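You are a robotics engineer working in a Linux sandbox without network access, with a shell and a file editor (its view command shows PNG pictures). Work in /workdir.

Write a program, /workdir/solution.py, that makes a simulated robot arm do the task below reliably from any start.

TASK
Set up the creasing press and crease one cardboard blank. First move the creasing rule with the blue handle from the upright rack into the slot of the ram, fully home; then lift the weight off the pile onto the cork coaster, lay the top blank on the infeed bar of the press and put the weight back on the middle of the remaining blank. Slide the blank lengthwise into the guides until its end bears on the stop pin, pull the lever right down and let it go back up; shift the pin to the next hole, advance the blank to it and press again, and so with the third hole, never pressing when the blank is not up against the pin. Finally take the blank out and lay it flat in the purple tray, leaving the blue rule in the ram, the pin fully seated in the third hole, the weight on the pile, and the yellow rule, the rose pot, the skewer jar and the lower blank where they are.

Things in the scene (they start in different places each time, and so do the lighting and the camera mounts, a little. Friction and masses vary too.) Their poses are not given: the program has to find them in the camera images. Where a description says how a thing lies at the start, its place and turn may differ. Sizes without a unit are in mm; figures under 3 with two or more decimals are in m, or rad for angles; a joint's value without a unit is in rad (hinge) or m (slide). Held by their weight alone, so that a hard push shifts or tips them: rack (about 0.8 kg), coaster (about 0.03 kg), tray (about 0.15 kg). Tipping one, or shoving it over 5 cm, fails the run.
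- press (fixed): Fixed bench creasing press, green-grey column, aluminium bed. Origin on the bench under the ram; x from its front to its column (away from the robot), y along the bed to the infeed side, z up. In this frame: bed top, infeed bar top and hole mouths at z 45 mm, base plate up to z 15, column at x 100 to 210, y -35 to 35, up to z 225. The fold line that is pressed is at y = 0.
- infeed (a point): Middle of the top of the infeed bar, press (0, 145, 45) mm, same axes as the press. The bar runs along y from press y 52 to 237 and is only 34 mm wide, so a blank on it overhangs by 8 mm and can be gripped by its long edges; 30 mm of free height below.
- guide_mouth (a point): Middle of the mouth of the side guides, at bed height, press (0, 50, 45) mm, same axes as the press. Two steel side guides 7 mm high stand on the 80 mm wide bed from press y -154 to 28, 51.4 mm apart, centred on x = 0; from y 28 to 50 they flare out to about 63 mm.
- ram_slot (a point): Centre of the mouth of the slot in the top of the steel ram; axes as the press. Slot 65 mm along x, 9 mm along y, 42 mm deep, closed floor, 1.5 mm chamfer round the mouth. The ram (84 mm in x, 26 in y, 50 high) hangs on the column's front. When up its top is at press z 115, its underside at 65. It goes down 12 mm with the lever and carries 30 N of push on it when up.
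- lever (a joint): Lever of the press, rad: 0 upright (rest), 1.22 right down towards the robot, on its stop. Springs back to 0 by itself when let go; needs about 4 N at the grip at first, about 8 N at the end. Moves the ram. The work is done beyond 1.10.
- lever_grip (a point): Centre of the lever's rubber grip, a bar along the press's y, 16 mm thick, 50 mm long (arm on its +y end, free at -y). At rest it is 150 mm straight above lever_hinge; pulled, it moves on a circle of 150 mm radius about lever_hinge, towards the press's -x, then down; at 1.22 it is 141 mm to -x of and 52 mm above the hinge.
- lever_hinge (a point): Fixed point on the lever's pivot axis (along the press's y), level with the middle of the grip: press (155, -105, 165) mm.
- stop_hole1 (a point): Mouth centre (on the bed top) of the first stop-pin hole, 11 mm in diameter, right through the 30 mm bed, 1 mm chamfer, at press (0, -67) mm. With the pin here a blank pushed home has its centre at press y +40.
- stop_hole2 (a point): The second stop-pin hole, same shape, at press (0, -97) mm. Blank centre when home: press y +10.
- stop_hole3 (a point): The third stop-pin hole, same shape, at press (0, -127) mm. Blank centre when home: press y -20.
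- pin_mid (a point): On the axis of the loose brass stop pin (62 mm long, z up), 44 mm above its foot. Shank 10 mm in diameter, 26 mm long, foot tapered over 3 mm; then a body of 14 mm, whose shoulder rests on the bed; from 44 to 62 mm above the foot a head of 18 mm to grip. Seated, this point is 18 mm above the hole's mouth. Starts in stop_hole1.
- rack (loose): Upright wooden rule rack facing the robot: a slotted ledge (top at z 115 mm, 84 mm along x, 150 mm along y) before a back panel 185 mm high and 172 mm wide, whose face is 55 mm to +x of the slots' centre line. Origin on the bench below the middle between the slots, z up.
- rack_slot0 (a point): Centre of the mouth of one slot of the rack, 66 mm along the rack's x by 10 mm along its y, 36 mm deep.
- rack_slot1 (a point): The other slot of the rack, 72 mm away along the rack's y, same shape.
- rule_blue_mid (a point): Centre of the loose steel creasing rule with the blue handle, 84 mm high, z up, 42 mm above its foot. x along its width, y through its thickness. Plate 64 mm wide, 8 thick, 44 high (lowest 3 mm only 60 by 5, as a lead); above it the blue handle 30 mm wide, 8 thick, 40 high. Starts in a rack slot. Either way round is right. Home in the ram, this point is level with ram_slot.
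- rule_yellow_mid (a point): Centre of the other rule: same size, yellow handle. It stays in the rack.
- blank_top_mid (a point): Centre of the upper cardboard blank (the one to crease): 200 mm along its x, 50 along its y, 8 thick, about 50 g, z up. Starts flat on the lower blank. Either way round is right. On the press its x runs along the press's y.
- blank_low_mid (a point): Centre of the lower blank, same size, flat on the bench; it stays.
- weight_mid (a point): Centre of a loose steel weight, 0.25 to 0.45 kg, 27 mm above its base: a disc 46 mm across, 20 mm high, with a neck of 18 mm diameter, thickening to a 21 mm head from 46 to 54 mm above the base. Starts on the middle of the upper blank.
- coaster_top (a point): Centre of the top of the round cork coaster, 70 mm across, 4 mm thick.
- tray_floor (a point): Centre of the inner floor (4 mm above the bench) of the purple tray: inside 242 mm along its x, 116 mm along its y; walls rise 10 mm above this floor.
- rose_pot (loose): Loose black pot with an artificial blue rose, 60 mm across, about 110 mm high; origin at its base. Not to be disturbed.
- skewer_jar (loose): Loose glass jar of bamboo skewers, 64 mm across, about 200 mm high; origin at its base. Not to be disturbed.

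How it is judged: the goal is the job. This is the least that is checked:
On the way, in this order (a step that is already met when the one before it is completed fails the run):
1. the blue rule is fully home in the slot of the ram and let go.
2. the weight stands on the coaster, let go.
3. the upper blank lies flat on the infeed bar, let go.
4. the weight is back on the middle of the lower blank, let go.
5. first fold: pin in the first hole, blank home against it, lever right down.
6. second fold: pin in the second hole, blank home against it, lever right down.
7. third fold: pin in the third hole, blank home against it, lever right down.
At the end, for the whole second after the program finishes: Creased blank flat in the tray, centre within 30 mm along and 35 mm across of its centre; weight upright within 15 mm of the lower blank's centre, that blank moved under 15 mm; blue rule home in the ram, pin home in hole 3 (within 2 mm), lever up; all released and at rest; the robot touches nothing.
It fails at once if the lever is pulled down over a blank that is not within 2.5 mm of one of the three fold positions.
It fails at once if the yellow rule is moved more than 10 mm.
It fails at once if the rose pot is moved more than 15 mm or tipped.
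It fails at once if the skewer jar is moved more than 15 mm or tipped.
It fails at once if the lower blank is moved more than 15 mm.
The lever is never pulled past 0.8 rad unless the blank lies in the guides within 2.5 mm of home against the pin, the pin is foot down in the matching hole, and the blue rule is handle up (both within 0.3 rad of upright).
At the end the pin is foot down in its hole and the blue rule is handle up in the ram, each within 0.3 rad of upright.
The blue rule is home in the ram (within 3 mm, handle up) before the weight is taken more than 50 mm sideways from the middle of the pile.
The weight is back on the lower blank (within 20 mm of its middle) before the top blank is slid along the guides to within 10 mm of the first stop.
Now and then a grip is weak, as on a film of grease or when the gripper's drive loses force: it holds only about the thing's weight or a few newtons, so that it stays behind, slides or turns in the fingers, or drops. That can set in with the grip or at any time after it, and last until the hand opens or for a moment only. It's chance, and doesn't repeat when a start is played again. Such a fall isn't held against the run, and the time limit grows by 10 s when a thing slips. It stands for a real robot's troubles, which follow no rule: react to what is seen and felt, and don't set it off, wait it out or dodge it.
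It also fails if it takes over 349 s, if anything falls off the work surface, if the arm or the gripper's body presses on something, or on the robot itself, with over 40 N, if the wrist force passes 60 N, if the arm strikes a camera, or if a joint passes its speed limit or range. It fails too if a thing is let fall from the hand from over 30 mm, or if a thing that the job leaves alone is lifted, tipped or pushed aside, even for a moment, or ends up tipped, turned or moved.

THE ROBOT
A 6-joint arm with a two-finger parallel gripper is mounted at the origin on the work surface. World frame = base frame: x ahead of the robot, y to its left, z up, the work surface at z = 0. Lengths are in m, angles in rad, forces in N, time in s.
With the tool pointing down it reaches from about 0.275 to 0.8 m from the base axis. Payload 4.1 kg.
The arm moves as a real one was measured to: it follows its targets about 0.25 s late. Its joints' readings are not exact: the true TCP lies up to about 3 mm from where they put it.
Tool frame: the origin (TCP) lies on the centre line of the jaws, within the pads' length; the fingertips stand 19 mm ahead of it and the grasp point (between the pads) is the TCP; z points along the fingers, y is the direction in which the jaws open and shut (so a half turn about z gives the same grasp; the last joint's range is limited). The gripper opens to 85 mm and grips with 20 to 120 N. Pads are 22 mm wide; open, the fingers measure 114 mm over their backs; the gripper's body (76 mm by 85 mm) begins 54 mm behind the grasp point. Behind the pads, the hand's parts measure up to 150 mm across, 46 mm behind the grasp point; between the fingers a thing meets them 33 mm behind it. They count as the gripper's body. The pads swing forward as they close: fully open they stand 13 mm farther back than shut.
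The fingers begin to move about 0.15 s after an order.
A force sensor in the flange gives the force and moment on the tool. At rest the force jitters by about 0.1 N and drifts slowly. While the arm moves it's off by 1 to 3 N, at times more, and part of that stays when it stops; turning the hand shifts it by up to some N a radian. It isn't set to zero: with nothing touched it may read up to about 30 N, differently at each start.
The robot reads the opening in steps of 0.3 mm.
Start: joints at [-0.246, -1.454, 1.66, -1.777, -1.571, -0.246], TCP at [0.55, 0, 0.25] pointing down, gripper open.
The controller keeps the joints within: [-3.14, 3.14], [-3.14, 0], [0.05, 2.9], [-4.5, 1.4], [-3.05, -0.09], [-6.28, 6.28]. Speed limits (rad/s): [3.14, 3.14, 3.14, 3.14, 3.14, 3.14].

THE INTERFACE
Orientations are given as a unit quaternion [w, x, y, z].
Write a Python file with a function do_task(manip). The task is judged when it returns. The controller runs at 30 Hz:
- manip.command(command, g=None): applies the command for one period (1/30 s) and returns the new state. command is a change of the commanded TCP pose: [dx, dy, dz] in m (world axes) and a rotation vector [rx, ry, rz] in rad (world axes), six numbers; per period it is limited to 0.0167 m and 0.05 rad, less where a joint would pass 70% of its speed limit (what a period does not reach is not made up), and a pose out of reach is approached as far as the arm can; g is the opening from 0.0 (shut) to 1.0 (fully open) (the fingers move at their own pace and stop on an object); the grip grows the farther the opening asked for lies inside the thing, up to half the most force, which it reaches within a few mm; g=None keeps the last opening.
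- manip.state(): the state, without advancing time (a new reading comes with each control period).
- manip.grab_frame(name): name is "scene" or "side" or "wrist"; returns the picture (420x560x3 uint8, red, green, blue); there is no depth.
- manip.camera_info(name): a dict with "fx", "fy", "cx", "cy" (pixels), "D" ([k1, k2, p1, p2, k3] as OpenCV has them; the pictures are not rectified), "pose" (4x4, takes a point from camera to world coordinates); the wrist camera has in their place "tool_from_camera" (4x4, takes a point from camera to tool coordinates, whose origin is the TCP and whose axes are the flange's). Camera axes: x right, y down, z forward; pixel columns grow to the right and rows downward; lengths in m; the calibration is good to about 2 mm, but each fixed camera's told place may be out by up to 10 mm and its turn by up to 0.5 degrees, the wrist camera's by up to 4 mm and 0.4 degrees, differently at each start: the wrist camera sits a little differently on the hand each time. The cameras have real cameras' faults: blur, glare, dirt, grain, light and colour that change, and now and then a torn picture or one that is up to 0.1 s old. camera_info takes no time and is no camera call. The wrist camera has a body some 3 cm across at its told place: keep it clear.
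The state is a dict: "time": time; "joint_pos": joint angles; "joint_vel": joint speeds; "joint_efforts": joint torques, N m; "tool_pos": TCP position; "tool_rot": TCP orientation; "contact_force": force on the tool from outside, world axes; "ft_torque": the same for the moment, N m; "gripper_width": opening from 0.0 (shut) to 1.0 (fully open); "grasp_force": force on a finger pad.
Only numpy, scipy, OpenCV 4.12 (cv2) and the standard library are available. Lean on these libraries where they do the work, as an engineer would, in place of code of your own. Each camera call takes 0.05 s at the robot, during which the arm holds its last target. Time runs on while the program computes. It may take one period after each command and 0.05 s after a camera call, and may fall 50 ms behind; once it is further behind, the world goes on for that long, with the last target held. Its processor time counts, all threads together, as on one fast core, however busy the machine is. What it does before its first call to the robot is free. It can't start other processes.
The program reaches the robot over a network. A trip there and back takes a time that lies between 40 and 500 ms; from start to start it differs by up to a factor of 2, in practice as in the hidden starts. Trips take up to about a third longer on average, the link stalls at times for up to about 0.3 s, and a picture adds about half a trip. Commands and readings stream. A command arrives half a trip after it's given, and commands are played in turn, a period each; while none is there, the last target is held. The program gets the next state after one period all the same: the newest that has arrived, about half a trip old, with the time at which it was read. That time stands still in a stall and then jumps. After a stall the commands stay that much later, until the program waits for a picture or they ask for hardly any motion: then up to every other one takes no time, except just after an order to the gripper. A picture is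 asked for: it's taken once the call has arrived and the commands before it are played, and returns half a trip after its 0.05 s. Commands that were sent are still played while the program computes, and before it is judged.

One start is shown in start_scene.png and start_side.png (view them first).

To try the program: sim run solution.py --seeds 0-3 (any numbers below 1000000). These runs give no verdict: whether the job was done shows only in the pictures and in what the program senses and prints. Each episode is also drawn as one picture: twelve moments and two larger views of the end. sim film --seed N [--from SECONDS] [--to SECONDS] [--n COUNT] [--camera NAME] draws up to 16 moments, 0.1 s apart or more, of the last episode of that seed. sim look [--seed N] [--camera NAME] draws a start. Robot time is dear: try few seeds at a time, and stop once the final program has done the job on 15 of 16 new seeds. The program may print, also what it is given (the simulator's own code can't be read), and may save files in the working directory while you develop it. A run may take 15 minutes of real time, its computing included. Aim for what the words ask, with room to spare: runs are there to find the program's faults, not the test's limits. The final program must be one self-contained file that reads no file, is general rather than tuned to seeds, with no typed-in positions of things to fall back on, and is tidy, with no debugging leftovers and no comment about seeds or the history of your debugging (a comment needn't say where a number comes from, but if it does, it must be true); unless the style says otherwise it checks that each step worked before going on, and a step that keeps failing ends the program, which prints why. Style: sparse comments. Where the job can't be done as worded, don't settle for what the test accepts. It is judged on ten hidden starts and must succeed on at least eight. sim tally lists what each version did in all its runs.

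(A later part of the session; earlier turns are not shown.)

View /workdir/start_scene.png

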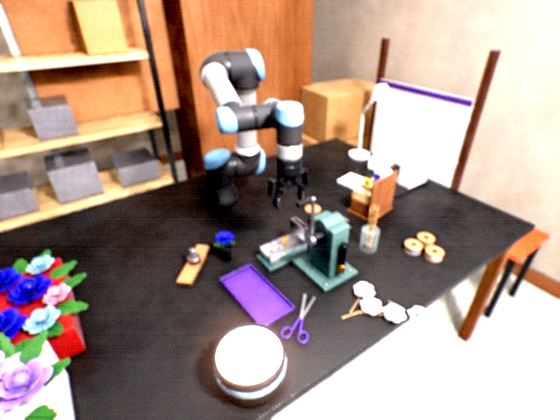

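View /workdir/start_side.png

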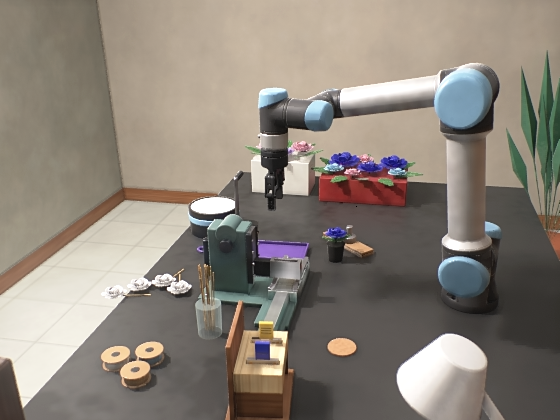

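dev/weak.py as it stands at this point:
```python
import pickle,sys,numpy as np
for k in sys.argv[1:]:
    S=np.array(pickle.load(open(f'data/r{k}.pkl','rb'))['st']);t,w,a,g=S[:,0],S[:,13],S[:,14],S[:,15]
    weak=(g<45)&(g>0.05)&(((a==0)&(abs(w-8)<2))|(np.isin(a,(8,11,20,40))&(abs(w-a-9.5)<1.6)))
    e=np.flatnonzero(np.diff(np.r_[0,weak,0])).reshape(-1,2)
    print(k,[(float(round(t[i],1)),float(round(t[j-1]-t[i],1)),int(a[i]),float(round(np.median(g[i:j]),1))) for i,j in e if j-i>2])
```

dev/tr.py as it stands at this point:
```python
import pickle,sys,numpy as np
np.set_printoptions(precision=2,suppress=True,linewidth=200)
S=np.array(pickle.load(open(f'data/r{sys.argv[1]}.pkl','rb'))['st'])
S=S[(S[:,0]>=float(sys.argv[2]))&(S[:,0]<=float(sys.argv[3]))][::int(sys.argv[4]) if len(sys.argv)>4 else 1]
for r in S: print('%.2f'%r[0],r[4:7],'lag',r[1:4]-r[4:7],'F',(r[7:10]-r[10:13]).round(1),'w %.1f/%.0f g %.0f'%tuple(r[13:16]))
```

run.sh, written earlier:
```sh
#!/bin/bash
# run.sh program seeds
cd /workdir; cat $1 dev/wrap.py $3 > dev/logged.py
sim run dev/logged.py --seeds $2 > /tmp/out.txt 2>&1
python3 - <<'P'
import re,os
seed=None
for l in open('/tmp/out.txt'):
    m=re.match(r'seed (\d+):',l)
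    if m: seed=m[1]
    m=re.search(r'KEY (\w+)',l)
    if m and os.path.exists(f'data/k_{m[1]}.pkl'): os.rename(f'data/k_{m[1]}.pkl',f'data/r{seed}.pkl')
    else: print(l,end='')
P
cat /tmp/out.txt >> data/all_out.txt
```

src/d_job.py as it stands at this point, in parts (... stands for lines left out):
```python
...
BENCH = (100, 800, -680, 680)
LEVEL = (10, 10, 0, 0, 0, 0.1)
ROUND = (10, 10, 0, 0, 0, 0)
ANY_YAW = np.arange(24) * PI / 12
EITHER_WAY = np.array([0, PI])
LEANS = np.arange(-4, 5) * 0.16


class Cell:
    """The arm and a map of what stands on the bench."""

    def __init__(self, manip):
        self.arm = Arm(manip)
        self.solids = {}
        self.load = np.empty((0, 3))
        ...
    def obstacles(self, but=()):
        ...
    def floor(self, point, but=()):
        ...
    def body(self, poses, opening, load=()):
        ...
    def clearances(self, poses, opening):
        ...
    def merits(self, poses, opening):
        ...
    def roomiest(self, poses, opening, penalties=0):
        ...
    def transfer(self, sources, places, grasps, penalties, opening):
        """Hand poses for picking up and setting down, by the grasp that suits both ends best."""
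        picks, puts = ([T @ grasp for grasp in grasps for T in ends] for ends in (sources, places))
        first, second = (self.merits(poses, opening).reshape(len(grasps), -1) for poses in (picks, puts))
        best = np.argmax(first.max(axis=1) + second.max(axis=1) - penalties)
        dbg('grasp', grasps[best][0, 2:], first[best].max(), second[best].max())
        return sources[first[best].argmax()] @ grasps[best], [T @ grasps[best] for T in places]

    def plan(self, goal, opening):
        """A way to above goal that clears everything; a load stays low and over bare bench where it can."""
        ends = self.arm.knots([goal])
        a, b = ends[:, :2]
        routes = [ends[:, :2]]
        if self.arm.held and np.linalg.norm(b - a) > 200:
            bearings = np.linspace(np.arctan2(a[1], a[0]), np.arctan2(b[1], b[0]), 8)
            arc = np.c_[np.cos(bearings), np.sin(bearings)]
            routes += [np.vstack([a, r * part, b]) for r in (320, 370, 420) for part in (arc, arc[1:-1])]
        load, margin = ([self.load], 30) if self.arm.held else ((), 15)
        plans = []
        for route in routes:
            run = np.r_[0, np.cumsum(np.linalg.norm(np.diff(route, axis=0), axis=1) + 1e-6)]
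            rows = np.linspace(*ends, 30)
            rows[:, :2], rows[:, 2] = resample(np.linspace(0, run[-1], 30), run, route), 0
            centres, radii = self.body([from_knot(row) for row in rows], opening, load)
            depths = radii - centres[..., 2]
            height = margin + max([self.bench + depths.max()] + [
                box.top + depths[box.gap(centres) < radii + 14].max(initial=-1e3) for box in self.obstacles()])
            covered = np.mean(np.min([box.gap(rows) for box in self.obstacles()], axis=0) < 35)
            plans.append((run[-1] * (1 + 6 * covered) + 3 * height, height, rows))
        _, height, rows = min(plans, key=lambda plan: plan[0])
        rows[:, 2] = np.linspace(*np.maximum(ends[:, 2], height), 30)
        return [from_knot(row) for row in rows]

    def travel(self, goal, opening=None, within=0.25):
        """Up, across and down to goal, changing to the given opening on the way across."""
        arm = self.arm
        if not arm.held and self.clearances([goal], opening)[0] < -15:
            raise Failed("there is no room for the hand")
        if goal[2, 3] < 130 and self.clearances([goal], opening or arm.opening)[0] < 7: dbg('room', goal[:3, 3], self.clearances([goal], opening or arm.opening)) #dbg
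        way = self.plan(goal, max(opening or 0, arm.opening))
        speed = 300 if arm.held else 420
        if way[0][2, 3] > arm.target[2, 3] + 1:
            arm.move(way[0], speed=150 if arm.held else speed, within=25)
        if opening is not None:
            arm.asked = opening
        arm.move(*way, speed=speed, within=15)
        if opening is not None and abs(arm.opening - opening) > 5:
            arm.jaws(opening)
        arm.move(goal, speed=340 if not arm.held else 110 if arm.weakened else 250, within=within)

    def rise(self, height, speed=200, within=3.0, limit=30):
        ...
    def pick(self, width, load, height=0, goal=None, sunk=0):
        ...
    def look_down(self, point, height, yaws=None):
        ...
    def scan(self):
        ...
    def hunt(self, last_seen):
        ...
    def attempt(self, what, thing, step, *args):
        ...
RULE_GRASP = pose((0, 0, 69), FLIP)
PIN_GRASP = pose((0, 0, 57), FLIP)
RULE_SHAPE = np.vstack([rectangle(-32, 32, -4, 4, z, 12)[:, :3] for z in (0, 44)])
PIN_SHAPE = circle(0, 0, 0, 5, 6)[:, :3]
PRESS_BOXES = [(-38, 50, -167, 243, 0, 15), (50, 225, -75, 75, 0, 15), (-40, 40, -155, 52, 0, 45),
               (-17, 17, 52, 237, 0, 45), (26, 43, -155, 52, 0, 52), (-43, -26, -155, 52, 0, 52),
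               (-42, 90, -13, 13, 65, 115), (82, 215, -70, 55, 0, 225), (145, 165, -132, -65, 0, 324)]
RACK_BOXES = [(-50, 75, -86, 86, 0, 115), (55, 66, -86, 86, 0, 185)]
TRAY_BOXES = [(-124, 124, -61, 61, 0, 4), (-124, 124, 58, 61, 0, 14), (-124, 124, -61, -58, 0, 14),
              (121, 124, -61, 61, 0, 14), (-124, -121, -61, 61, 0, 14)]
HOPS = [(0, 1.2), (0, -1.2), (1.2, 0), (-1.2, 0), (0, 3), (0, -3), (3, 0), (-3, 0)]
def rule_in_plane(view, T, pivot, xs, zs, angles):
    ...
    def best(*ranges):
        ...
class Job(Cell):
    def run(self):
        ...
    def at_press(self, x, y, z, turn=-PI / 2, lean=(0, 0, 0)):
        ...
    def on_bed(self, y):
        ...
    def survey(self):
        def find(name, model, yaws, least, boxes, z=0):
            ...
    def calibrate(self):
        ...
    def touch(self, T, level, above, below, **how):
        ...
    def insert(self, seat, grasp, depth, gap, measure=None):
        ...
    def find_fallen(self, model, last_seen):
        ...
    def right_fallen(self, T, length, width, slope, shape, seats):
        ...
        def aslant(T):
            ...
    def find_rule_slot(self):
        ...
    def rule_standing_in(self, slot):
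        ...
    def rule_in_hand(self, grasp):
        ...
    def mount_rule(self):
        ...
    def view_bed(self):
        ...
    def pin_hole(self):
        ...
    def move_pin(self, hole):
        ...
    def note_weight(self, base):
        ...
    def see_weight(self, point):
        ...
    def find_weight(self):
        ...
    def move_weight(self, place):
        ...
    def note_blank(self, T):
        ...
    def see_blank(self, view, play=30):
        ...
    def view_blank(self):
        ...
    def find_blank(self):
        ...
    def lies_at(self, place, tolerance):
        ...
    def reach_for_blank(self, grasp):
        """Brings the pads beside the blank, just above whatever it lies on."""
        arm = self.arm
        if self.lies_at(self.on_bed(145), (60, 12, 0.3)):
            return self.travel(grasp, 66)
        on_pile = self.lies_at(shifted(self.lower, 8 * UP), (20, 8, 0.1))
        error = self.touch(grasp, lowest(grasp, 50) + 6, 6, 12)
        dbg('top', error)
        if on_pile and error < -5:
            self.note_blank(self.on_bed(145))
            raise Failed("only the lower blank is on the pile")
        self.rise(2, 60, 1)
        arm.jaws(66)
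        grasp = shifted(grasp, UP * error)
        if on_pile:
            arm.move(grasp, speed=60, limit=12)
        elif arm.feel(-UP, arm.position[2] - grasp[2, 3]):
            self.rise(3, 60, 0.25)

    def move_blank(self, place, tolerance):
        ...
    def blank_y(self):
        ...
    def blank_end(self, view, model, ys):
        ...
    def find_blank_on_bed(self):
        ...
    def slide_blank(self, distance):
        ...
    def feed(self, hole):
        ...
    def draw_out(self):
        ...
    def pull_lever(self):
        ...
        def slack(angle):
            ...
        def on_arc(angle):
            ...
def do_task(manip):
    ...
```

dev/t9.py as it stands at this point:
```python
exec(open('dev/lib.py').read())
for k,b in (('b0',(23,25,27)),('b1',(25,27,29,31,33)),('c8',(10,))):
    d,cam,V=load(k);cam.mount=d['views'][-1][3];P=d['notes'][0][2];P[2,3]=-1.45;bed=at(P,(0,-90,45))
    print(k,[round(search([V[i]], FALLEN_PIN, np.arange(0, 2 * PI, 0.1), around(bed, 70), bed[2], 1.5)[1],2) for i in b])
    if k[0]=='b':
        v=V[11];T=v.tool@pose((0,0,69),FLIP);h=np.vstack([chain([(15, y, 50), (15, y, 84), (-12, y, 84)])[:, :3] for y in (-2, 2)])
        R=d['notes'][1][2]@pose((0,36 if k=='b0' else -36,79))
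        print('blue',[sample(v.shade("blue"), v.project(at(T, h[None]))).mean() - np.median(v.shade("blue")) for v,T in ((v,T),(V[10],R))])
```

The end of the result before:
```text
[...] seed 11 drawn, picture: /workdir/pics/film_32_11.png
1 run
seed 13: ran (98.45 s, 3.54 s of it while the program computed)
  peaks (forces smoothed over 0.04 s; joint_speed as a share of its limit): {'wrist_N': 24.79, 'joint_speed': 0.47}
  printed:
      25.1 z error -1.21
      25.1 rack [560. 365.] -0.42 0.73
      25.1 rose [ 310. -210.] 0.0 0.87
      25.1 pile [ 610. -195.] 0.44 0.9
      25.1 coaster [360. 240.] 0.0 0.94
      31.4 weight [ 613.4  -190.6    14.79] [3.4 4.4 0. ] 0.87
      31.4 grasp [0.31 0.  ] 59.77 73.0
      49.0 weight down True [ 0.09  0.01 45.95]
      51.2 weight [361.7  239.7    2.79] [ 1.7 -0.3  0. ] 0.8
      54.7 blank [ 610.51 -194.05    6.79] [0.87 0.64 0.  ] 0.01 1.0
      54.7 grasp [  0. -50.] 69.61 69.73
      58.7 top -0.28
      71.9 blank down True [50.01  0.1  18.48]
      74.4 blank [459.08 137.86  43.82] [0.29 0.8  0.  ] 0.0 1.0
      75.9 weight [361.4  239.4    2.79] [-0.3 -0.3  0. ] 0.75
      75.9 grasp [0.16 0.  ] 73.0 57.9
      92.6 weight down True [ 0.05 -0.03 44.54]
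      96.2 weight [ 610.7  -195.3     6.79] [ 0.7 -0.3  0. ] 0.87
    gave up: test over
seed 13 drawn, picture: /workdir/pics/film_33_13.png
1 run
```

```bash
cd /workdir; python3 - <<'E'
import pickle,numpy as np
np.set_printoptions(precision=1,suppress=True,linewidth=200)
S=np.array(pickle.load(open('data/r11.pkl','rb'))['st'])
for r in S[(S[:,0]>48)&(S[:,0]<112)][::45]: print(round(r[0],1),r[4:7],r[13:16],round(r[-6]-r[-1],1))
E
cat > dev/mc.py <<'E'
import pickle,time
exec(open('/tmp/p.py').read());dbg=lambda*a:0
np.set_printoptions(precision=2,suppress=True,linewidth=200)
info=pickle.load(open('data/r11.pkl','rb'))['info']
class M:
    def camera_info(s,n): return info
    def state(s): return dict(tool_rot=np.array([0,1,0,0.]),tool_pos=np.array([.5,0,.3]),contact_force=np.zeros(3),ft_torque=np.zeros(3),joint_pos=np.zeros(6))
j=Job(M());rg=np.random.default_rng(0);n=0;out=[]
while n<90:
    j.press=P=flat_pose(rg.uniform(410,560),rg.uniform(-125,100),0,rg.uniform(-.1,.1))
    j.solids={'press':[Box(P,*b) for b in PRESS_BOXES]}
    tray=n%3==0
    T=flat_pose(*at(P,(rg.uniform(0,260),rg.uniform(-300,-130),0))[:2],4 if tray else 8,rg.uniform(-.1,.1) if tray else rg.uniform(0,PI))
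    a,b=(124,61) if tray else (100,25)
    if T[0,3]>630 or min(bx.gap(at(T,rectangle(-a,a,-b,b,0)[:,:3])).min() for bx in j.solids['press'][:-1])<20: continue
    n+=1;j.solids['pile']=[Box(T,-a,a,-b,b,-8,0)];j.solids['c']=[Box(flat_pose(400,450),0,0,0,0,0,4,35)]
    options = [(x, lean) for x in range(-75, 76, 25) for lean in LEANS]
    grasps = [hand((x + 10 * np.sin(lean), 0, 0), 0, (0, lean, 0)) for x, lean in options]
    grasps = [shifted(G, UP * (2 - lowest(G, 50))) for G in grasps]
    s,p = ([Q @ flat_pose(0, 0, 0, yaw) for yaw in EITHER_WAY] for Q in (T, j.on_bed(147)))
    g,puts=j.transfer(s,p,grasps,np.abs(options) @ (0.45, 60), 66)
    r=[*inside(P,T[:3,3])[:2],yaw_of(T),tray,*j.clearances([g,j.roomiest(puts,64)],66),g[2,0],inside(T,g[:3,3])[0]]
    s,p=([flat_pose(*q,y) for y in ANY_YAW] for q in (T[:3,3],(350,300,4)))
    g,puts=j.transfer(s,p,[hand(45 * UP, 0, (0, l, 0)) for l in LEANS],50*abs(LEANS),45)
    out.append(r+[j.clearances([g],45)[0],g[2,0]])
out=np.array(out);print(out[np.argsort(out[:,[4,5,8]].min(1))][:16])
E
python3 dev/mc.py
```

```text
48.0 [486.  217.2  76.1] [54.5 85.   0. ] 1.5
49.7 [463.3 174.3 230. ] [85. 85.  0.] 1.5
51.2 [555.7 -80.3 347.8] [85. 85.  0.] 2.1
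52.7 [ 639.4 -326.9  344.4] [85. 85.  0.] 2.7
54.2 [ 639.  -345.8  333. ] [85. 85.  0.] 2.7
55.7 [ 638.1 -345.9  193.5] [85. 85.  0.] 2.7
57.4 [ 651.4 -352.6  202. ] [84.4  0.   0. ] 2.7
58.9 [ 643.8 -325.6   42.5] [0. 0. 0.] 2.7
60.4 [ 643.8 -325.6   36.7] [0. 0. 0.] 2.7
61.9 [ 643.8 -325.6   35.6] [ 0. 66.  0.] 2.7
63.4 [ 643.8 -325.6   25.9] [65.9 66.   0. ] 2.7
64.9 [ 643.9 -325.7   55.2] [47.1 40.  61.6] 2.7
66.4 [ 644.3 -326.   248.8] [47.1 40.  61.6] 2.7
67.9 [ 625.3 -316.6  358.7] [47.1 40.  62.9] 2.7
69.4 [ 625.1 -316.5  359.1] [47.1 40.  62.9] 2.7
70.9 [ 624.7 -315.5  359.1] [47.1 40.  62.9] 2.7
72.4 [ 541.3 -167.2  359.9] [47.1 40.  62.9] 1.0
73.9 [451.8  -7.9 358.5] [47.1 40.  62.9] -0.8
75.4 [412.   62.  359.2] [47.1 40.  62.9] -1.7
76.9 [430.5  53.1 363.2] [47.1 40.  63. ] -1.7
78.4 [430.9  52.8  75.8] [47.1 40.  63. ] -1.7
80.1 [430.7  52.8  70.7] [47.1 40.  63. ] -1.7
81.6 [430.7  52.8  65.1] [47.1 40.  63. ] -1.7
83.1 [430.8  52.8  63.7] [64. 64.  0.] -1.7
84.6 [455.1  70.2 239.8] [85. 85.  0.] -1.7
86.3 [487.1 272.7 159.5] [85. 85.  0.] -1.1
88.0 [487.  222.3 137.4] [44.9 45.   0. ] -1.1
89.5 [486.6 222.1  48. ] [20.7 11.   2.3] -1.1
91.0 [486.9 222.  162.6] [18.5 11.  58.5] -1.1
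92.6 [486.6 222.   87.5] [18.2 11.  58.6] -1.1
94.1 [486.5 222.   74. ] [18.2 11.  58.6] -1.1
95.6 [486.5 222.   66.8] [18.2 11.  58.6] -1.1
97.1 [486.4 222.   59.6] [18.2 11.  58.6] -1.1
98.6 [486.6 222.3  52.9] [18.2 11.  59.4] -1.1
100.1 [486.6 222.1  48.5] [36.9 37.   0. ] -1.1
101.6 [486.6 222.   73.7] [18.5 11.  58.5] -1.1
103.1 [487.  222.  266.6] [18.5 11.  58.5] -1.1
104.6 [488.6 214.1 401.6] [18.5 11.  58.5] -1.1
106.1 [ 589.6 -190.8  402.9] [18.5 11.  58.5] -1.5
107.6 [ 618.8 -313.9  255.7] [18.5 11.  58.5] -1.6
109.2 [ 617.4 -312.5   77.7] [18.5 11.  58.5] -1.6
110.7 [ 617.4 -312.5   70.8] [18.5 11.  58.5] -1.6
[[  70.91 -226.35    0.42    0.     11.     16.95    0.      0.     31.74    0.  ]
 [ 147.87 -211.82    1.93    0.     11.32   16.95    0.      0.     27.99    0.16]
 [  46.13 -218.39    0.41    0.     16.12   16.95    0.    -50.     25.23    0.  ]
 [ 119.72 -251.81    0.57    0.     57.53   16.95    0.      0.     57.41    0.  ]
 [   3.77 -276.67    0.06    1.     55.46   16.95    0.      0.     70.03    0.  ]
 [ 116.56 -254.15    3.13    0.     53.95   16.95    0.      0.     54.31    0.  ]
 [   6.24 -272.23    2.78    0.     51.71   16.95    0.      0.     66.72    0.  ]
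 [  66.6  -287.65    0.06    0.     67.92   16.95    0.      0.     82.34    0.  ]
 [  90.67 -298.53    0.97    0.     83.23   16.95    0.      0.     78.76    0.  ]
 [  28.67 -270.53   -0.02    1.     48.96   16.95    0.      0.     62.65    0.  ]
 [  38.82 -260.72    0.05    1.     39.18   16.95    0.      0.     53.27    0.  ]
 [  42.84 -275.25    0.74    0.     61.32   16.95    0.      0.     74.89    0.  ]
 [ 122.15 -276.89    0.84    0.     56.54   16.95    0.      0.     56.54    0.  ]
 [   3.66 -281.     -0.07    1.     59.31   16.95    0.      0.     74.12    0.  ]
 [ 105.61 -284.09    0.6     0.     76.45   16.95    0.      0.     90.17    0.  ]
 [ 157.74 -267.43    0.37    0.     30.96   16.95    0.      0.     30.96    0.  ]]
```

```bash
cd /workdir; python3 - <<'E'
exec(open('dev/ed.py').read())
e=Ed('src/d_job.py')
e.span('    def plan(self','    def travel','''    def plan(self, goal, opening):
        """A way to above goal that clears everything; a load stays low and over bare bench where it can."""
        def sweep(route):
            run = np.r_[0, np.cumsum(np.linalg.norm(np.diff(route, axis=0), axis=1) + 1e-6)]
            rows = np.linspace(*ends, int(np.clip(run[-1] / 20 + 5 * abs(ends[1, 3] - ends[0, 3]), 8, 50)))
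            levels = rows[:, 2].copy()
            rows[:, :2], rows[:, 2] = resample(np.linspace(0, run[-1], len(rows)), run, route), 0
            poses = [from_knot(row) for row in rows]
            centres, radii = self.body(poses, opening, load)
            depths = radii - centres[..., 2]
            height = margin + max([self.bench + 16 + depths.max()] + [
                box.top + depths[box.gap(centres) < radii + 14].max(initial=-1e3)
                for box in self.obstacles() if box.top > self.bench + 16])
            rows[:, 2] = np.linspace(*np.maximum(levels[[0, -1]], height), len(rows))
            stretch = max(wrist_links(shifted(T, UP * z))[1] for T, z in zip(poses, rows[:, 2]))
            covered = np.mean(np.min([box.gap(rows) for box in self.obstacles()], axis=0) < 35) * len(load)
            return run[-1] * (1 + 5 * covered) + (2 + 6 * len(load)) * height + 50 * max(stretch - 785, 0), height, rows

        def lowest_cost(routes):
            return min(map(sweep, routes), key=lambda result: result[0])

        ends = self.arm.knots([goal])
        load, margin = ([self.load], 30) if self.arm.held else ((), 15)
        far = np.linalg.norm(ends[1, :2] - ends[0, :2]) > 200
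        _, height, rows = lowest_cost([ends[:, :2]] + (detours(*ends[:, :2], 0) if load and far else []))
        if height > max(260, *ends[:, 2] + 40):
            _, height, rows = lowest_cost([rows[:, :2]] + detours(*ends[:, :2], 0.2))
        return [from_knot(row) for row in rows]

''')
e.r('''class Cell:''','''def detours(a, b, swerve):
    """Routes from a to b along arcs near the robot's base; swerve widens the arcs at one end or the other."""
    first, last = np.arctan2(a[1], a[0]), np.arctan2(b[1], b[0])
    swerve = np.copysign(swerve, last - first)
    routes = []
    for span in {(first - swerve, last), (first, last + swerve)}:
        arc = np.c_[np.cos(np.linspace(*span, 8)), np.sin(np.linspace(*span, 8))]
        for radius in (320, 370, 420):
            out, back = (end * (np.linalg.norm(p) - 100 * abs(swerve)) for end, p in ((arc[0], a), (arc[-1], b)))
            routes += [np.vstack([a, out, radius * part, back, b]) for part in (arc, arc[1:-1])]
    return routes


class Cell:''')
e.r('''            levels = rows[:, 2].copy()
''','').r('levels[[0, -1]]','ends[:, 2]')
e.r('if self.lies_at(self.on_bed(145), (60, 12, 0.3)):','if self.lies_at(self.on_bed(145), (60, 12, 0.3)) and grasp[2, 2] < -0.995:')
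e.w()
E
cat src/*.py > /tmp/p.py; cat > dev/f.sh <<'E'
grep -v -e ' rose \[' -e 'in guides' -e 'lever True' -e caught -e '  rule \[' -e 'fed True' -e 'z error' -e ' drawn'
E
dev/run.sh /tmp/p.py 11,13,0,4,14,15 | bash dev/f.sh; python3 dev/weak.py 11 13 0 4 14 15
```

```text
seed 11: ran (261.64 s, 6.5 s of it while the program computed)
  peaks (forces smoothed over 0.04 s; joint_speed as a share of its limit): {'wrist_N': 27.63, 'joint_speed': 0.51}
  printed:
       9.1 press [ 415.  -117.5] -0.09 0.93
      20.4 press [ 417.04 -121.77   -1.44] -0.08 0.94 [ 4.01 -1.69 -1.44]
      24.7 rack [575. 380.] -0.03 0.76
      24.7 tray [ 387.5 -457.5] 0.0 0.87
      24.7 pile [ 617.5 -312.5] 2.72 0.92
      24.7 coaster [487.5 220. ] 0.0 0.92
      24.7 jar [642.5 235. ] 0.0 0.47
      30.6 rack [574.73 381.91  -1.07] 1.0 [ 66.26 -37.13]
      48.5 insert [0. 0.] (0, 0) True 0.57 [1.22 0.37 8.89]
      52.8 weight [ 612.6  -314.5    14.93] [-4.9 -2.   0. ] 0.77
      52.8 grasp [0.46 0.  ] 72.21 73.0
      68.6 weight down True [ 0.04  0.01 45.89]
      70.8 weight [488.2  221.4    2.93] [0.7 1.4 0. ] 0.81
      74.7 blank [ 618.13 -314.16    6.93] [-1.25  1.26  0.  ] 0.0 1.0
      74.7 grasp [  0.31 -28.15] 72.77 52.81
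      79.2 top -2.07
     100.4 blank down True [-28.13   0.08  19.86]
     102.9 blank [429.33  24.62  43.89] [0.1  0.77 0.  ] 0.0 1.0
     104.6 weight [486.9  222.1    2.93] [-1.3  0.7  0. ] 0.75
     104.6 grasp [-0.46  0.  ] 73.0 71.43
     121.3 weight down True [ 0.06 -0.01 44.78]
     126.0 weight [ 617.9  -312.8     6.93] [ 0.4 -0.3 -0. ] 0.74
     126.0 room [428.58  24.69  56.89] [-8.1]
     133.2 slid [-0.87  0.53 -0.3 ]
     170.6 insert [0. 0.] (0, 0) True 0.1 [-0.19  0.99  7.78]
     173.5 pin [-0.13  0.87  0.07] [0.93 0.18 0.94] 0.46
     173.5 room [429.38  34.76  65.89] [-9.44]
     207.5 insert [0. 0.] (0, 0) True 0.11 [-0.5   0.77  6.86]
     210.5 pin [ 0.02 -0.08  0.86] [0.01 0.93 0.24] 0.49
     210.5 room [427.03   4.85  65.89] [-11.84]
     228.6 room [422.73 -49.98  56.91] [-0.51]
     235.2 slid [-0.16 -0.11 -0.21]
     237.7 room [423.47 -40.51  56.91] [-5.76]
     242.5 slid [-0.12 -0.31 -0.1 ]
     246.1 blank [428.57  22.01  43.89] [0.27 0.21 0.  ] -0.0 1.0
     246.1 grasp [  0. -50.] 72.36 68.52
     257.8 blank down True [50.02 -0.04 18.1 ]
     260.3 blank [ 387.55 -457.7     2.93] [ 0.05 -0.2   0.  ] -0.0 1.0
    done
seed 13: ran (258.64 s, 5.84 s of it while the program computed)
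  peaks (forces smoothed over 0.04 s; joint_speed as a share of its limit): {'wrist_N': 28.91, 'joint_speed': 0.49}
  printed:
       9.2 press [450.   -7.5] -0.03 0.91
      20.3 press [452.54  -8.71  -0.  ] -0.04 0.92 [ 1.33 -2.04 -0.  ]
      25.3 rack [560. 365.] -0.42 0.73
      25.3 tray [ 460.  -512.5] 0.04 0.86
      25.3 pile [ 610. -195.] 0.44 0.9
      25.3 coaster [360. 240.] 0.0 0.94
      25.3 jar [700. 320.] 0.0 0.44
      31.2 rack [559.14 368.33  -1.21] 0.88 [ 84.13 -18.52]
      50.0 insert [0. 0.] (0, 0) True 0.53 [ 1.25 -0.19  8.61]
      53.7 weight [ 612.7  -190.6    14.79] [2.7 4.4 0. ] 0.87
      53.7 grasp [-0.31  0.  ] 62.83 72.21
      73.8 weight down True [ 0.1   0.02 45.96]
      76.3 weight [360.4  241.7    2.79] [0.4 1.7 0. ] 0.78
      80.7 blank [ 610.52 -194.06    6.79] [0.87 0.62 0.  ] 0.01 1.0
      80.7 grasp [  0. -50.] 69.62 69.73
      84.7 top -0.27
      97.0 blank down True [50.01  0.1  18.5 ]
      99.5 blank [459.07 137.86  43.81] [0.28 0.8  0.  ] 0.0 1.0
     101.0 weight [361.4  239.7    2.79] [ 1. -2.  0.] 0.75
     101.0 grasp [0.16 0.  ] 73.0 57.89
     117.6 weight down True [ 0.03 -0.02 44.56]
     121.3 weight [ 610.7  -195.3     6.79] [ 0.7 -0.3  0. ] 0.87
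     129.7 slid [-3.4   2.33  5.98]
     166.3 insert [0. 0.] (0, 0) True 0.01 [-0.66  0.86  9.02]
     169.1 pin [-0.13  0.88  0.06] [0.9  0.1  0.93] 0.47
     203.3 insert [0. 0.] (0, 0) True 0.02 [-0.71  1.01  9.6 ]
     206.3 pin [ 0.01 -0.11  0.87] [0.19 0.92 0.26] 0.5
     231.4 slid [ 0.63  0.03 -0.06]
     238.7 slid [-0.23 -0.13 -0.18]
     242.3 blank [458.57 135.05  43.81] [0.11 0.41 0.  ] -0.01 1.0
     242.3 grasp [0. 0.] 72.97 68.53
     254.8 blank down True [ 0.01 -0.08 18.05]
     257.3 blank [ 459.68 -513.08    2.79] [-0.34 -0.56  0.  ] 0.0 1.0
    done
seed 0: ran (243.67 s, 4.69 s of it while the program computed)
  peaks (forces smoothed over 0.04 s; joint_speed as a share of its limit): {'wrist_N': 28.74, 'joint_speed': 0.56}
  printed:
       9.1 press [ 507.5 -105. ] -0.09 0.82
      20.4 press [ 505.28 -106.99    0.24] -0.08 0.8 [ 2.78 -1.96  0.24]
      25.2 rack [535.  452.5] 0.15 0.75
      25.2 tray [ 600.  -382.5] 3.12 0.78
      25.2 pile [ 405. -375.] 1.76 0.86
      25.2 coaster [405.  202.5] 0.0 0.73
      25.2 jar [630.  262.5] 0.0 0.44
      31.0 rack [533.2  455.24  -1.45] 1.0 [ 38.61 -14.35]
      49.1 insert [0. 0.] (0, 0) True 0.4 [0.97 0.03 8.02]
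      52.1 weight [ 402.7  -377.6    14.55] [-2.3 -2.6  0. ] 0.54
      52.1 grasp [0. 0.] 73.0 73.0
      66.6 weight down True [ 0.01 -0.04 45.44]
      68.9 weight [405.4  203.9    2.55] [0.4 1.4 0. ] 0.52
      71.5 blank [ 403.45 -378.05    6.55] [-2.7  2.1  0. ] -0.02 0.86
      71.5 grasp [0. 0.] 72.94 72.19
      75.3 top 0.07
      87.3 blank down True [ 0.    0.08 18.4 ]
      89.8 blank [518.29  40.82  43.74] [-1.44  1.1   0.  ] 0.01 0.9
      91.4 weight [405.8  203.6    2.55] [ 0.4 -0.3  0. ] 0.49
      91.4 grasp [0. 0.] 73.0 72.21
     105.5 weight down True [ 0.03 -0.02 44.92]
     107.8 weight [ 405.7  -375.3     6.55] [ 0.7 -0.3  0. ] 0.58
     113.8 slid [-1.65  0.92 -0.6 ]
     150.2 insert [0. 0.] (0, 0) True 0.11 [-0.15  0.27  6.55]
     153.0 pin [0.03 0.55 0.07] [0.89 0.   0.83] 0.46
     186.5 insert [0. 0.] (0, 0) True 0.12 [0.53 0.22 6.59]
     189.4 pin [-0.1  -0.01  0.6 ] [-0.    0.87  0.03] 0.53
     214.0 slid [-0.32 -0.1  -0.35]
     221.1 slid [-0.13 -0.01  0.68]
     224.6 blank [517.48  36.81  43.74] [0.13 0.61 0.  ] -0.0 0.87
     224.6 grasp [0. 0.] 72.99 68.46
    228 s: the grip went weak
     239.8 blank down True [-0.03  0.03 18.36]
     242.3 blank [ 599.53 -382.86    2.55] [0.47 0.37 0.  ] 0.01 1.0
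    done
seed 4: ran (252.76 s, 4.77 s of it while the program computed)
  peaks (forces smoothed over 0.04 s; joint_speed as a share of its limit): {'wrist_N': 29.37, 'joint_speed': 0.53}
  printed:
       9.3 press [472.5  45. ] -0.06 0.93
      20.4 press [471.91  44.23  -2.29] -0.07 0.93 [ 0.67 -1.02 -2.29]
      24.8 rack [460.  417.5] 0.12 0.81
      24.8 tray [ 570. -215.] 3.12 0.84
      24.8 pile [ 402.5 -405. ] 0.76 0.94
      24.8 coaster [352.5 252.5] 0.0 0.94
      24.8 jar [622.5 270. ] 0.0 0.42
      30.4 rack [457.45 414.67  -1.37] 1.0 [-32.28  77.21]
      48.8 insert [0. 0.] (0, 0) True 0.29 [1.19 0.18 9.07]
      52.3 weight [ 403.6  -403.9    14.63] [1.1 1.1 0. ] 0.75
      52.3 grasp [0. 0.] 71.43 73.0
    55 s: the grip went weak
      70.0 weight down True [ 0.15  0.01 45.52]
      72.4 weight [352.2  251.2    2.63] [-0.3 -1.3  0. ] 0.77
      75.4 blank [ 400.46 -408.03    6.63] [-3.56 -0.79  0.  ] -0.0 1.0
      75.4 grasp [0. 0.] 72.99 70.77
      79.4 top -0.05
      91.0 blank down True [-0.02  0.1  22.04]
      93.5 blank [483.04 191.38  43.75] [-0.61  0.98  0.  ] 0.01 1.0
      95.1 weight [352.6  251.6    2.63] [0.4 0.4 0. ] 0.76
      95.1 grasp [0. 0.] 73.0 73.0
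     109.3 weight down True [ 0.04 -0.06 44.86]
     113.1 weight [ 401.9  -406.      6.63] [-0.6 -1.   0. ] 0.73
     121.4 slid [-2.2   1.02 -0.91]
     159.4 insert [0. 0.] (0, 0) True 0.1 [-0.69  0.77  7.1 ]
     162.3 pin [-0.09  0.85  0.04] [0.93 0.18 0.93] 0.48
     196.6 insert [0. 0.] (0, 0) True 0.1 [-0.28  0.47  7.92]
     199.7 pin [ 0.02 -0.06  0.83] [0.01 0.93 0.24] 0.5
     224.5 slid [-0.2  -0.07 -0.08]
     231.8 slid [-0.21  0.24 -0.14]
     235.6 blank [481.99 188.14  43.75] [-0.8   0.15  0.  ] -0.0 1.0
     235.6 grasp [0. 0.] 72.99 68.43
     248.9 blank down True [-0.07  0.04 15.94]
     251.4 blank [ 569.06 -215.12    2.63] [0.94 0.14 0.  ] 0.01 1.0
    done
seed 14: ran (241.4 s, 4.4 s of it while the program computed)
  peaks (forces smoothed over 0.04 s; joint_speed as a share of its limit): {'wrist_N': 25.94, 'joint_speed': 0.49}
  printed:
       8.9 press [497.5 -20. ] 0.06 0.94
      19.8 press [496.38 -21.31  -0.41] 0.06 0.92 [ 2.7  -0.99 -0.41]
      24.4 rack [560. 370.] -0.42 0.74
      24.4 tray [ 522.5 -302.5] 3.08 0.87
      24.4 pile [ 437.5 -512.5] 1.64 0.94
      24.4 coaster [367.5 280. ] 0.0 0.91
      24.4 jar [677.5 282.5] 0.0 0.44
      30.0 rack [559.94 371.58  -1.32] 1.0 [ 40.05 -40.28]
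      48.6 insert [0. 0.] (0, 0) True 0.42 [ 1.41 -0.3   6.86]
      52.0 weight [ 432.5  -518.1    14.68] [-5.  -5.6  0. ] 0.68
      52.0 grasp [0. 0.] 73.0 73.0
      66.6 weight down True [ 0.06 -0.01 45.65]
      69.0 weight [368.2  280.4    2.68] [0.7 0.4 0. ] 0.74
      72.0 blank [ 434.66 -512.57    6.68] [0.13 2.84 0.  ] 0.01 1.0
      72.0 grasp [0. 0.] 72.97 72.96
      76.0 top -0.29
      88.3 blank down True [-0.    0.07 18.47]
      90.7 blank [488.8  126.62  43.74] [-1.14  0.98  0.  ] 0.0 1.0
      92.4 weight [367.9  281.1    2.68] [-0.3  0.7  0. ] 0.74
      92.4 grasp [0. 0.] 73.0 73.0
     106.6 weight down True [ 0.03 -0.06 44.72]
     109.0 weight [ 439.2  -513.8     6.68] [ 1.7 -1.3  0. ] 0.78
     115.5 slid [-2.57  0.23 -0.37]
     151.1 insert [0. 0.] (0, 0) True 0.03 [-1.04  0.35  7.5 ]
     154.0 pin [-0.05  0.87  0.05] [0.93 0.09 0.94] 0.44
     187.6 insert [0. 0.] (0, 0) True 0.03 [-0.8   0.69  7.43]
     190.6 pin [ 0.03 -0.07  0.85] [0.04 0.92 0.21] 0.48
     215.4 slid [ 0.34 -0.34 -0.14]
     222.5 slid [-0.66  0.23  0.36]
     226.0 blank [488.57 122.29  43.74] [0.68 0.5  0.  ] -0.01 1.0
     226.0 grasp [0. 0.] 72.96 68.64
     237.6 blank down True [-0.02  0.03 18.26]
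     240.0 blank [ 524.52 -302.73    2.68] [-2.03  0.11  0.  ] 0.0 1.0
    done
seed 15: ran (249.12 s, 4.59 s of it while the program computed)
  peaks (forces smoothed over 0.04 s; joint_speed as a share of its limit): {'wrist_N': 28.79, 'joint_speed': 0.52}
  printed:
       9.4 press [542.5   2.5] -0.06 0.9
      20.7 press [536.01  -1.35  -0.03] -0.07 0.89 [ 0.32  2.75 -0.03]
      25.7 rack [370. 335.] 0.06 0.6
      25.7 tray [ 572.5 -290. ] 0.04 0.85
      25.7 pile [ 397.5 -485. ] 1.8 0.92
      25.7 coaster [427.5  97.5] 0.0 0.93
      25.7 jar [657.5 282.5] 0.0 0.45
      31.4 rack [366.7  338.46  -1.32] 1.0 [ 43.23 -72.67]
      50.1 insert [0. 0.] (0, 0) True -0.01 [ 0.67 -0.09  7.64]
      53.6 weight [ 396.5  -482.6    14.68] [-1.   2.4  0. ] 0.65
      53.6 grasp [0. 0.] 73.0 73.0
      68.4 weight down True [ 0.07 -0.03 45.6 ]
      70.8 weight [428.2   97.9    2.68] [0.7 0.4 0. ] 0.69
      73.4 blank [ 396.31 -488.19    6.68] [-2.83  1.88  0.  ] 0.02 1.0
      73.4 grasp [0. 0.] 72.95 72.09
      77.5 top -0.23
      90.5 blank down True [-0.03  0.12 18.47]
      93.2 blank [547.69 146.81  43.55] [-1.57  0.92  0.  ] 0.0 1.0
      94.8 weight [427.9   98.3    2.68] [-0.3  0.4  0. ] 0.74
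      94.8 grasp [0. 0.] 73.0 72.21
     109.1 weight down True [ 0.03 -0.05 44.69]
     111.5 weight [ 398.5  -485.6     6.68] [ 1.  -0.6  0. ] 0.64
     118.2 slid [-2.73  0.62 -0.24]
     155.8 insert [0. 0.] (0, 0) True -0.01 [-1.11  1.01  8.17]
     158.8 pin [0.   0.78 0.02] [0.92 0.12 0.86] 0.49
     193.6 insert [0. 0.] (0, 0) True -0.0 [-1.18  1.    7.41]
     196.6 pin [0.06 0.04 0.64] [0.01 0.91 0.21] 0.5
     222.0 slid [ 0.45 -1.11  0.76]
     229.6 slid [ 0.14 -0.41  1.51]
     233.4 blank [546.94 142.43  43.55] [0.35 0.49 0.  ] -0.01 1.0
     233.4 grasp [0. 0.] 72.96 68.63
     245.2 blank down True [ 0.04 -0.04 18.16]
     247.7 blank [ 572.4  -290.39    2.68] [-0.12 -0.39  0.  ] 0.0 1.0
    done
6 run
11 []
13 [(128.7, 0.5, 40, 3.8)]
0 [(227.3, 1.9, 40, 2.3)]
4 [(55.2, 1.4, 11, 10.1), (85.2, 0.1, 40, 5.7), (239.8, 9.0, 40, 6.6)]
14 []
15 []
```

```bash
cd /workdir; cp data/r11.pkl data/f11.pkl; cat > dev/t11.py <<'E'
exec(open('dev/lib.py').read())
d,cam,V=load('f11');cam.mount=d['views'][-1][3];S=np.array(d['st'])
for i,v in enumerate(V):
    T,s=search([v],ROSE,[0],around((337,5),30),-1,1.0)
    if s>.6: print(i,round(d['views'][i][4]),T[:2,3],round(s,2))
for r in S[(S[:,0]>80)&(S[:,0]<98)][::30]: print(round(r[0],1),r[4:7],r[13:16],round(r[-6]-r[-1],1))
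E
python3 dev/t11.py; python3 dev/tr.py 11 128.8 131.5 4; sim film --seed 11 --from 129.5 --to 134 --n 4 --camera side
```

```text
2 6 [337.   3.] 0.66
5 12 [339.   5.] 0.68
17 103 [339.   7.] 0.67
21 136 [339.   6.] 0.65
27 238 [339.   6.] 0.65
28 245 [339.   6.] 0.65
29 246 [338.   7.] 0.67
80.0 [ 643.84 -325.56   36.15] [39.18 66.    0.  ] 2.7
81.0 [ 643.83 -325.54   26.06] [65.93 66.    0.  ] 2.7
82.3 [ 644.07 -325.69   25.93] [47.14 40.   60.86] 2.7
83.3 [ 644.09 -325.73  114.3 ] [47.14 40.   61.61] 2.7
84.3 [ 644.33 -325.9   244.42] [47.14 40.   61.61] 2.7
85.3 [ 628.33 -318.04  352.77] [47.14 40.   63.37] 2.7
86.3 [ 625.27 -316.49  358.78] [47.14 40.   63.37] 2.7
87.3 [ 625.16 -316.42  359.04] [47.14 40.   63.37] 2.7
88.3 [ 625.11 -316.39  359.13] [47.14 40.   63.37] 2.7
89.4 [ 605.99 -281.29  360.37] [47.14 40.   63.37] 2.3
90.4 [ 543.42 -170.85  359.86] [47.14 40.   63.37] 1.0
91.4 [482.98 -63.18 358.78] [47.14 40.   63.37] -0.2
92.4 [425.34  39.28 358.72] [47.14 40.   63.37] -1.4
93.4 [412.01  62.03 359.14] [47.14 40.   63.37] -1.7
94.4 [419.68  58.3  365.03] [47.14 40.   63.39] -1.7
95.4 [432.22  52.86 276.39] [47.14 40.   63.38] -1.7
96.4 [430.96  52.84  77.6 ] [47.14 40.   63.38] -1.7
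97.5 [430.75  52.85  72.82] [47.14 40.   63.38] -1.7
128.80 [426.53  16.55 207.51] lag [ 2.05  8.14 -4.95] F [1.2 3.6 3.3] w 68.2/68 g 0
128.93 [427.87  21.81 207.16] lag [  0.71   2.87 -33.74] F [0.3 2.9 3. ] w 68.2/68 g 0
129.07 [428.68  23.64 199.84] lag [ -0.1    1.05 -71.75] F [-0.2  3.3  3.6] w 68.2/68 g 0
129.20 [429.69  24.16 176.05] lag [ -1.11   0.53 -92.14] F [-2.2  1.9  5. ] w 68.2/68 g 0
129.33 [430.74  24.21 139.25] lag [ -2.16   0.48 -79.83] F [-1.2  1.3  1.5] w 68.2/68 g 0
129.47 [430.81  24.26 100.79] lag [ -2.23   0.43 -43.9 ] F [-0.   2.   1.2] w 68.2/68 g 0
129.60 [429.75  24.45  74.85] lag [ -1.18   0.24 -17.96] F [0.5 2.1 2. ] w 68.2/68 g 0
129.73 [429.02  24.59  63.45] lag [-0.44  0.1  -6.56] F [0.6 2.5 2.8] w 68.2/68 g 0
129.86 [428.78  24.64  59.42] lag [-0.2   0.04 -2.54] F [0.3 3.3 3. ] w 68.2/68 g 0
130.00 [428.62  24.67  57.72] lag [-0.05  0.01 -0.83] F [0.4 2.8 3.1] w 68.2/68 g 0
130.13 [428.59  24.68  57.2 ] lag [-0.01  0.01 -0.31] F [-0.   2.8  3. ] w 68.2/68 g 0
130.27 [428.58  24.69  57.03] lag [-0.01  0.   -0.14] F [0.1 2.6 3. ] w 68.2/68 g 0
130.40 [428.58  24.68  56.97] lag [-0.    0.01 -0.08] F [ 0.1 -0.1  0. ] w 68.2/40 g 0
130.53 [428.58  24.68  56.95] lag [-0.    0.01 -0.06] F [ 0.2 -0.1 -0. ] w 68.2/40 g 0
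130.67 [428.58  24.69  56.94] lag [-0.    0.   -0.05] F [ 0.3  0.3 -0.1] w 58.6/40 g 0
130.80 [428.95  24.61  57.33] lag [-0.38  0.09 -0.44] F [0.7 0.6 6.7] w 48.1/40 g 61
130.93 [428.95  24.61  57.33] lag [-0.39  0.09 -0.44] F [0.4 0.8 6.6] w 48.1/40 g 61
131.07 [428.95  24.61  57.33] lag [-0.61 -2.83 -0.36] F [0.7 0.8 6.6] w 48.1/40 g 61
131.20 [428.89  24.07  57.33] lag [-0.77 -5.22 -0.28] F [-0.1  1.5  6.7] w 48.1/40 g 61
131.32 [428.72  22.37  57.34] lag [-0.83 -6.44 -0.21] F [0.4 2.1 5.6] w 48.1/40 g 61
131.47 [428.46  19.71  57.36] lag [-0.8  -6.71 -0.16] F [-0.  2.  4.] w 48.1/40 g 61
picture: /workdir/pics/part_1_11.png
```

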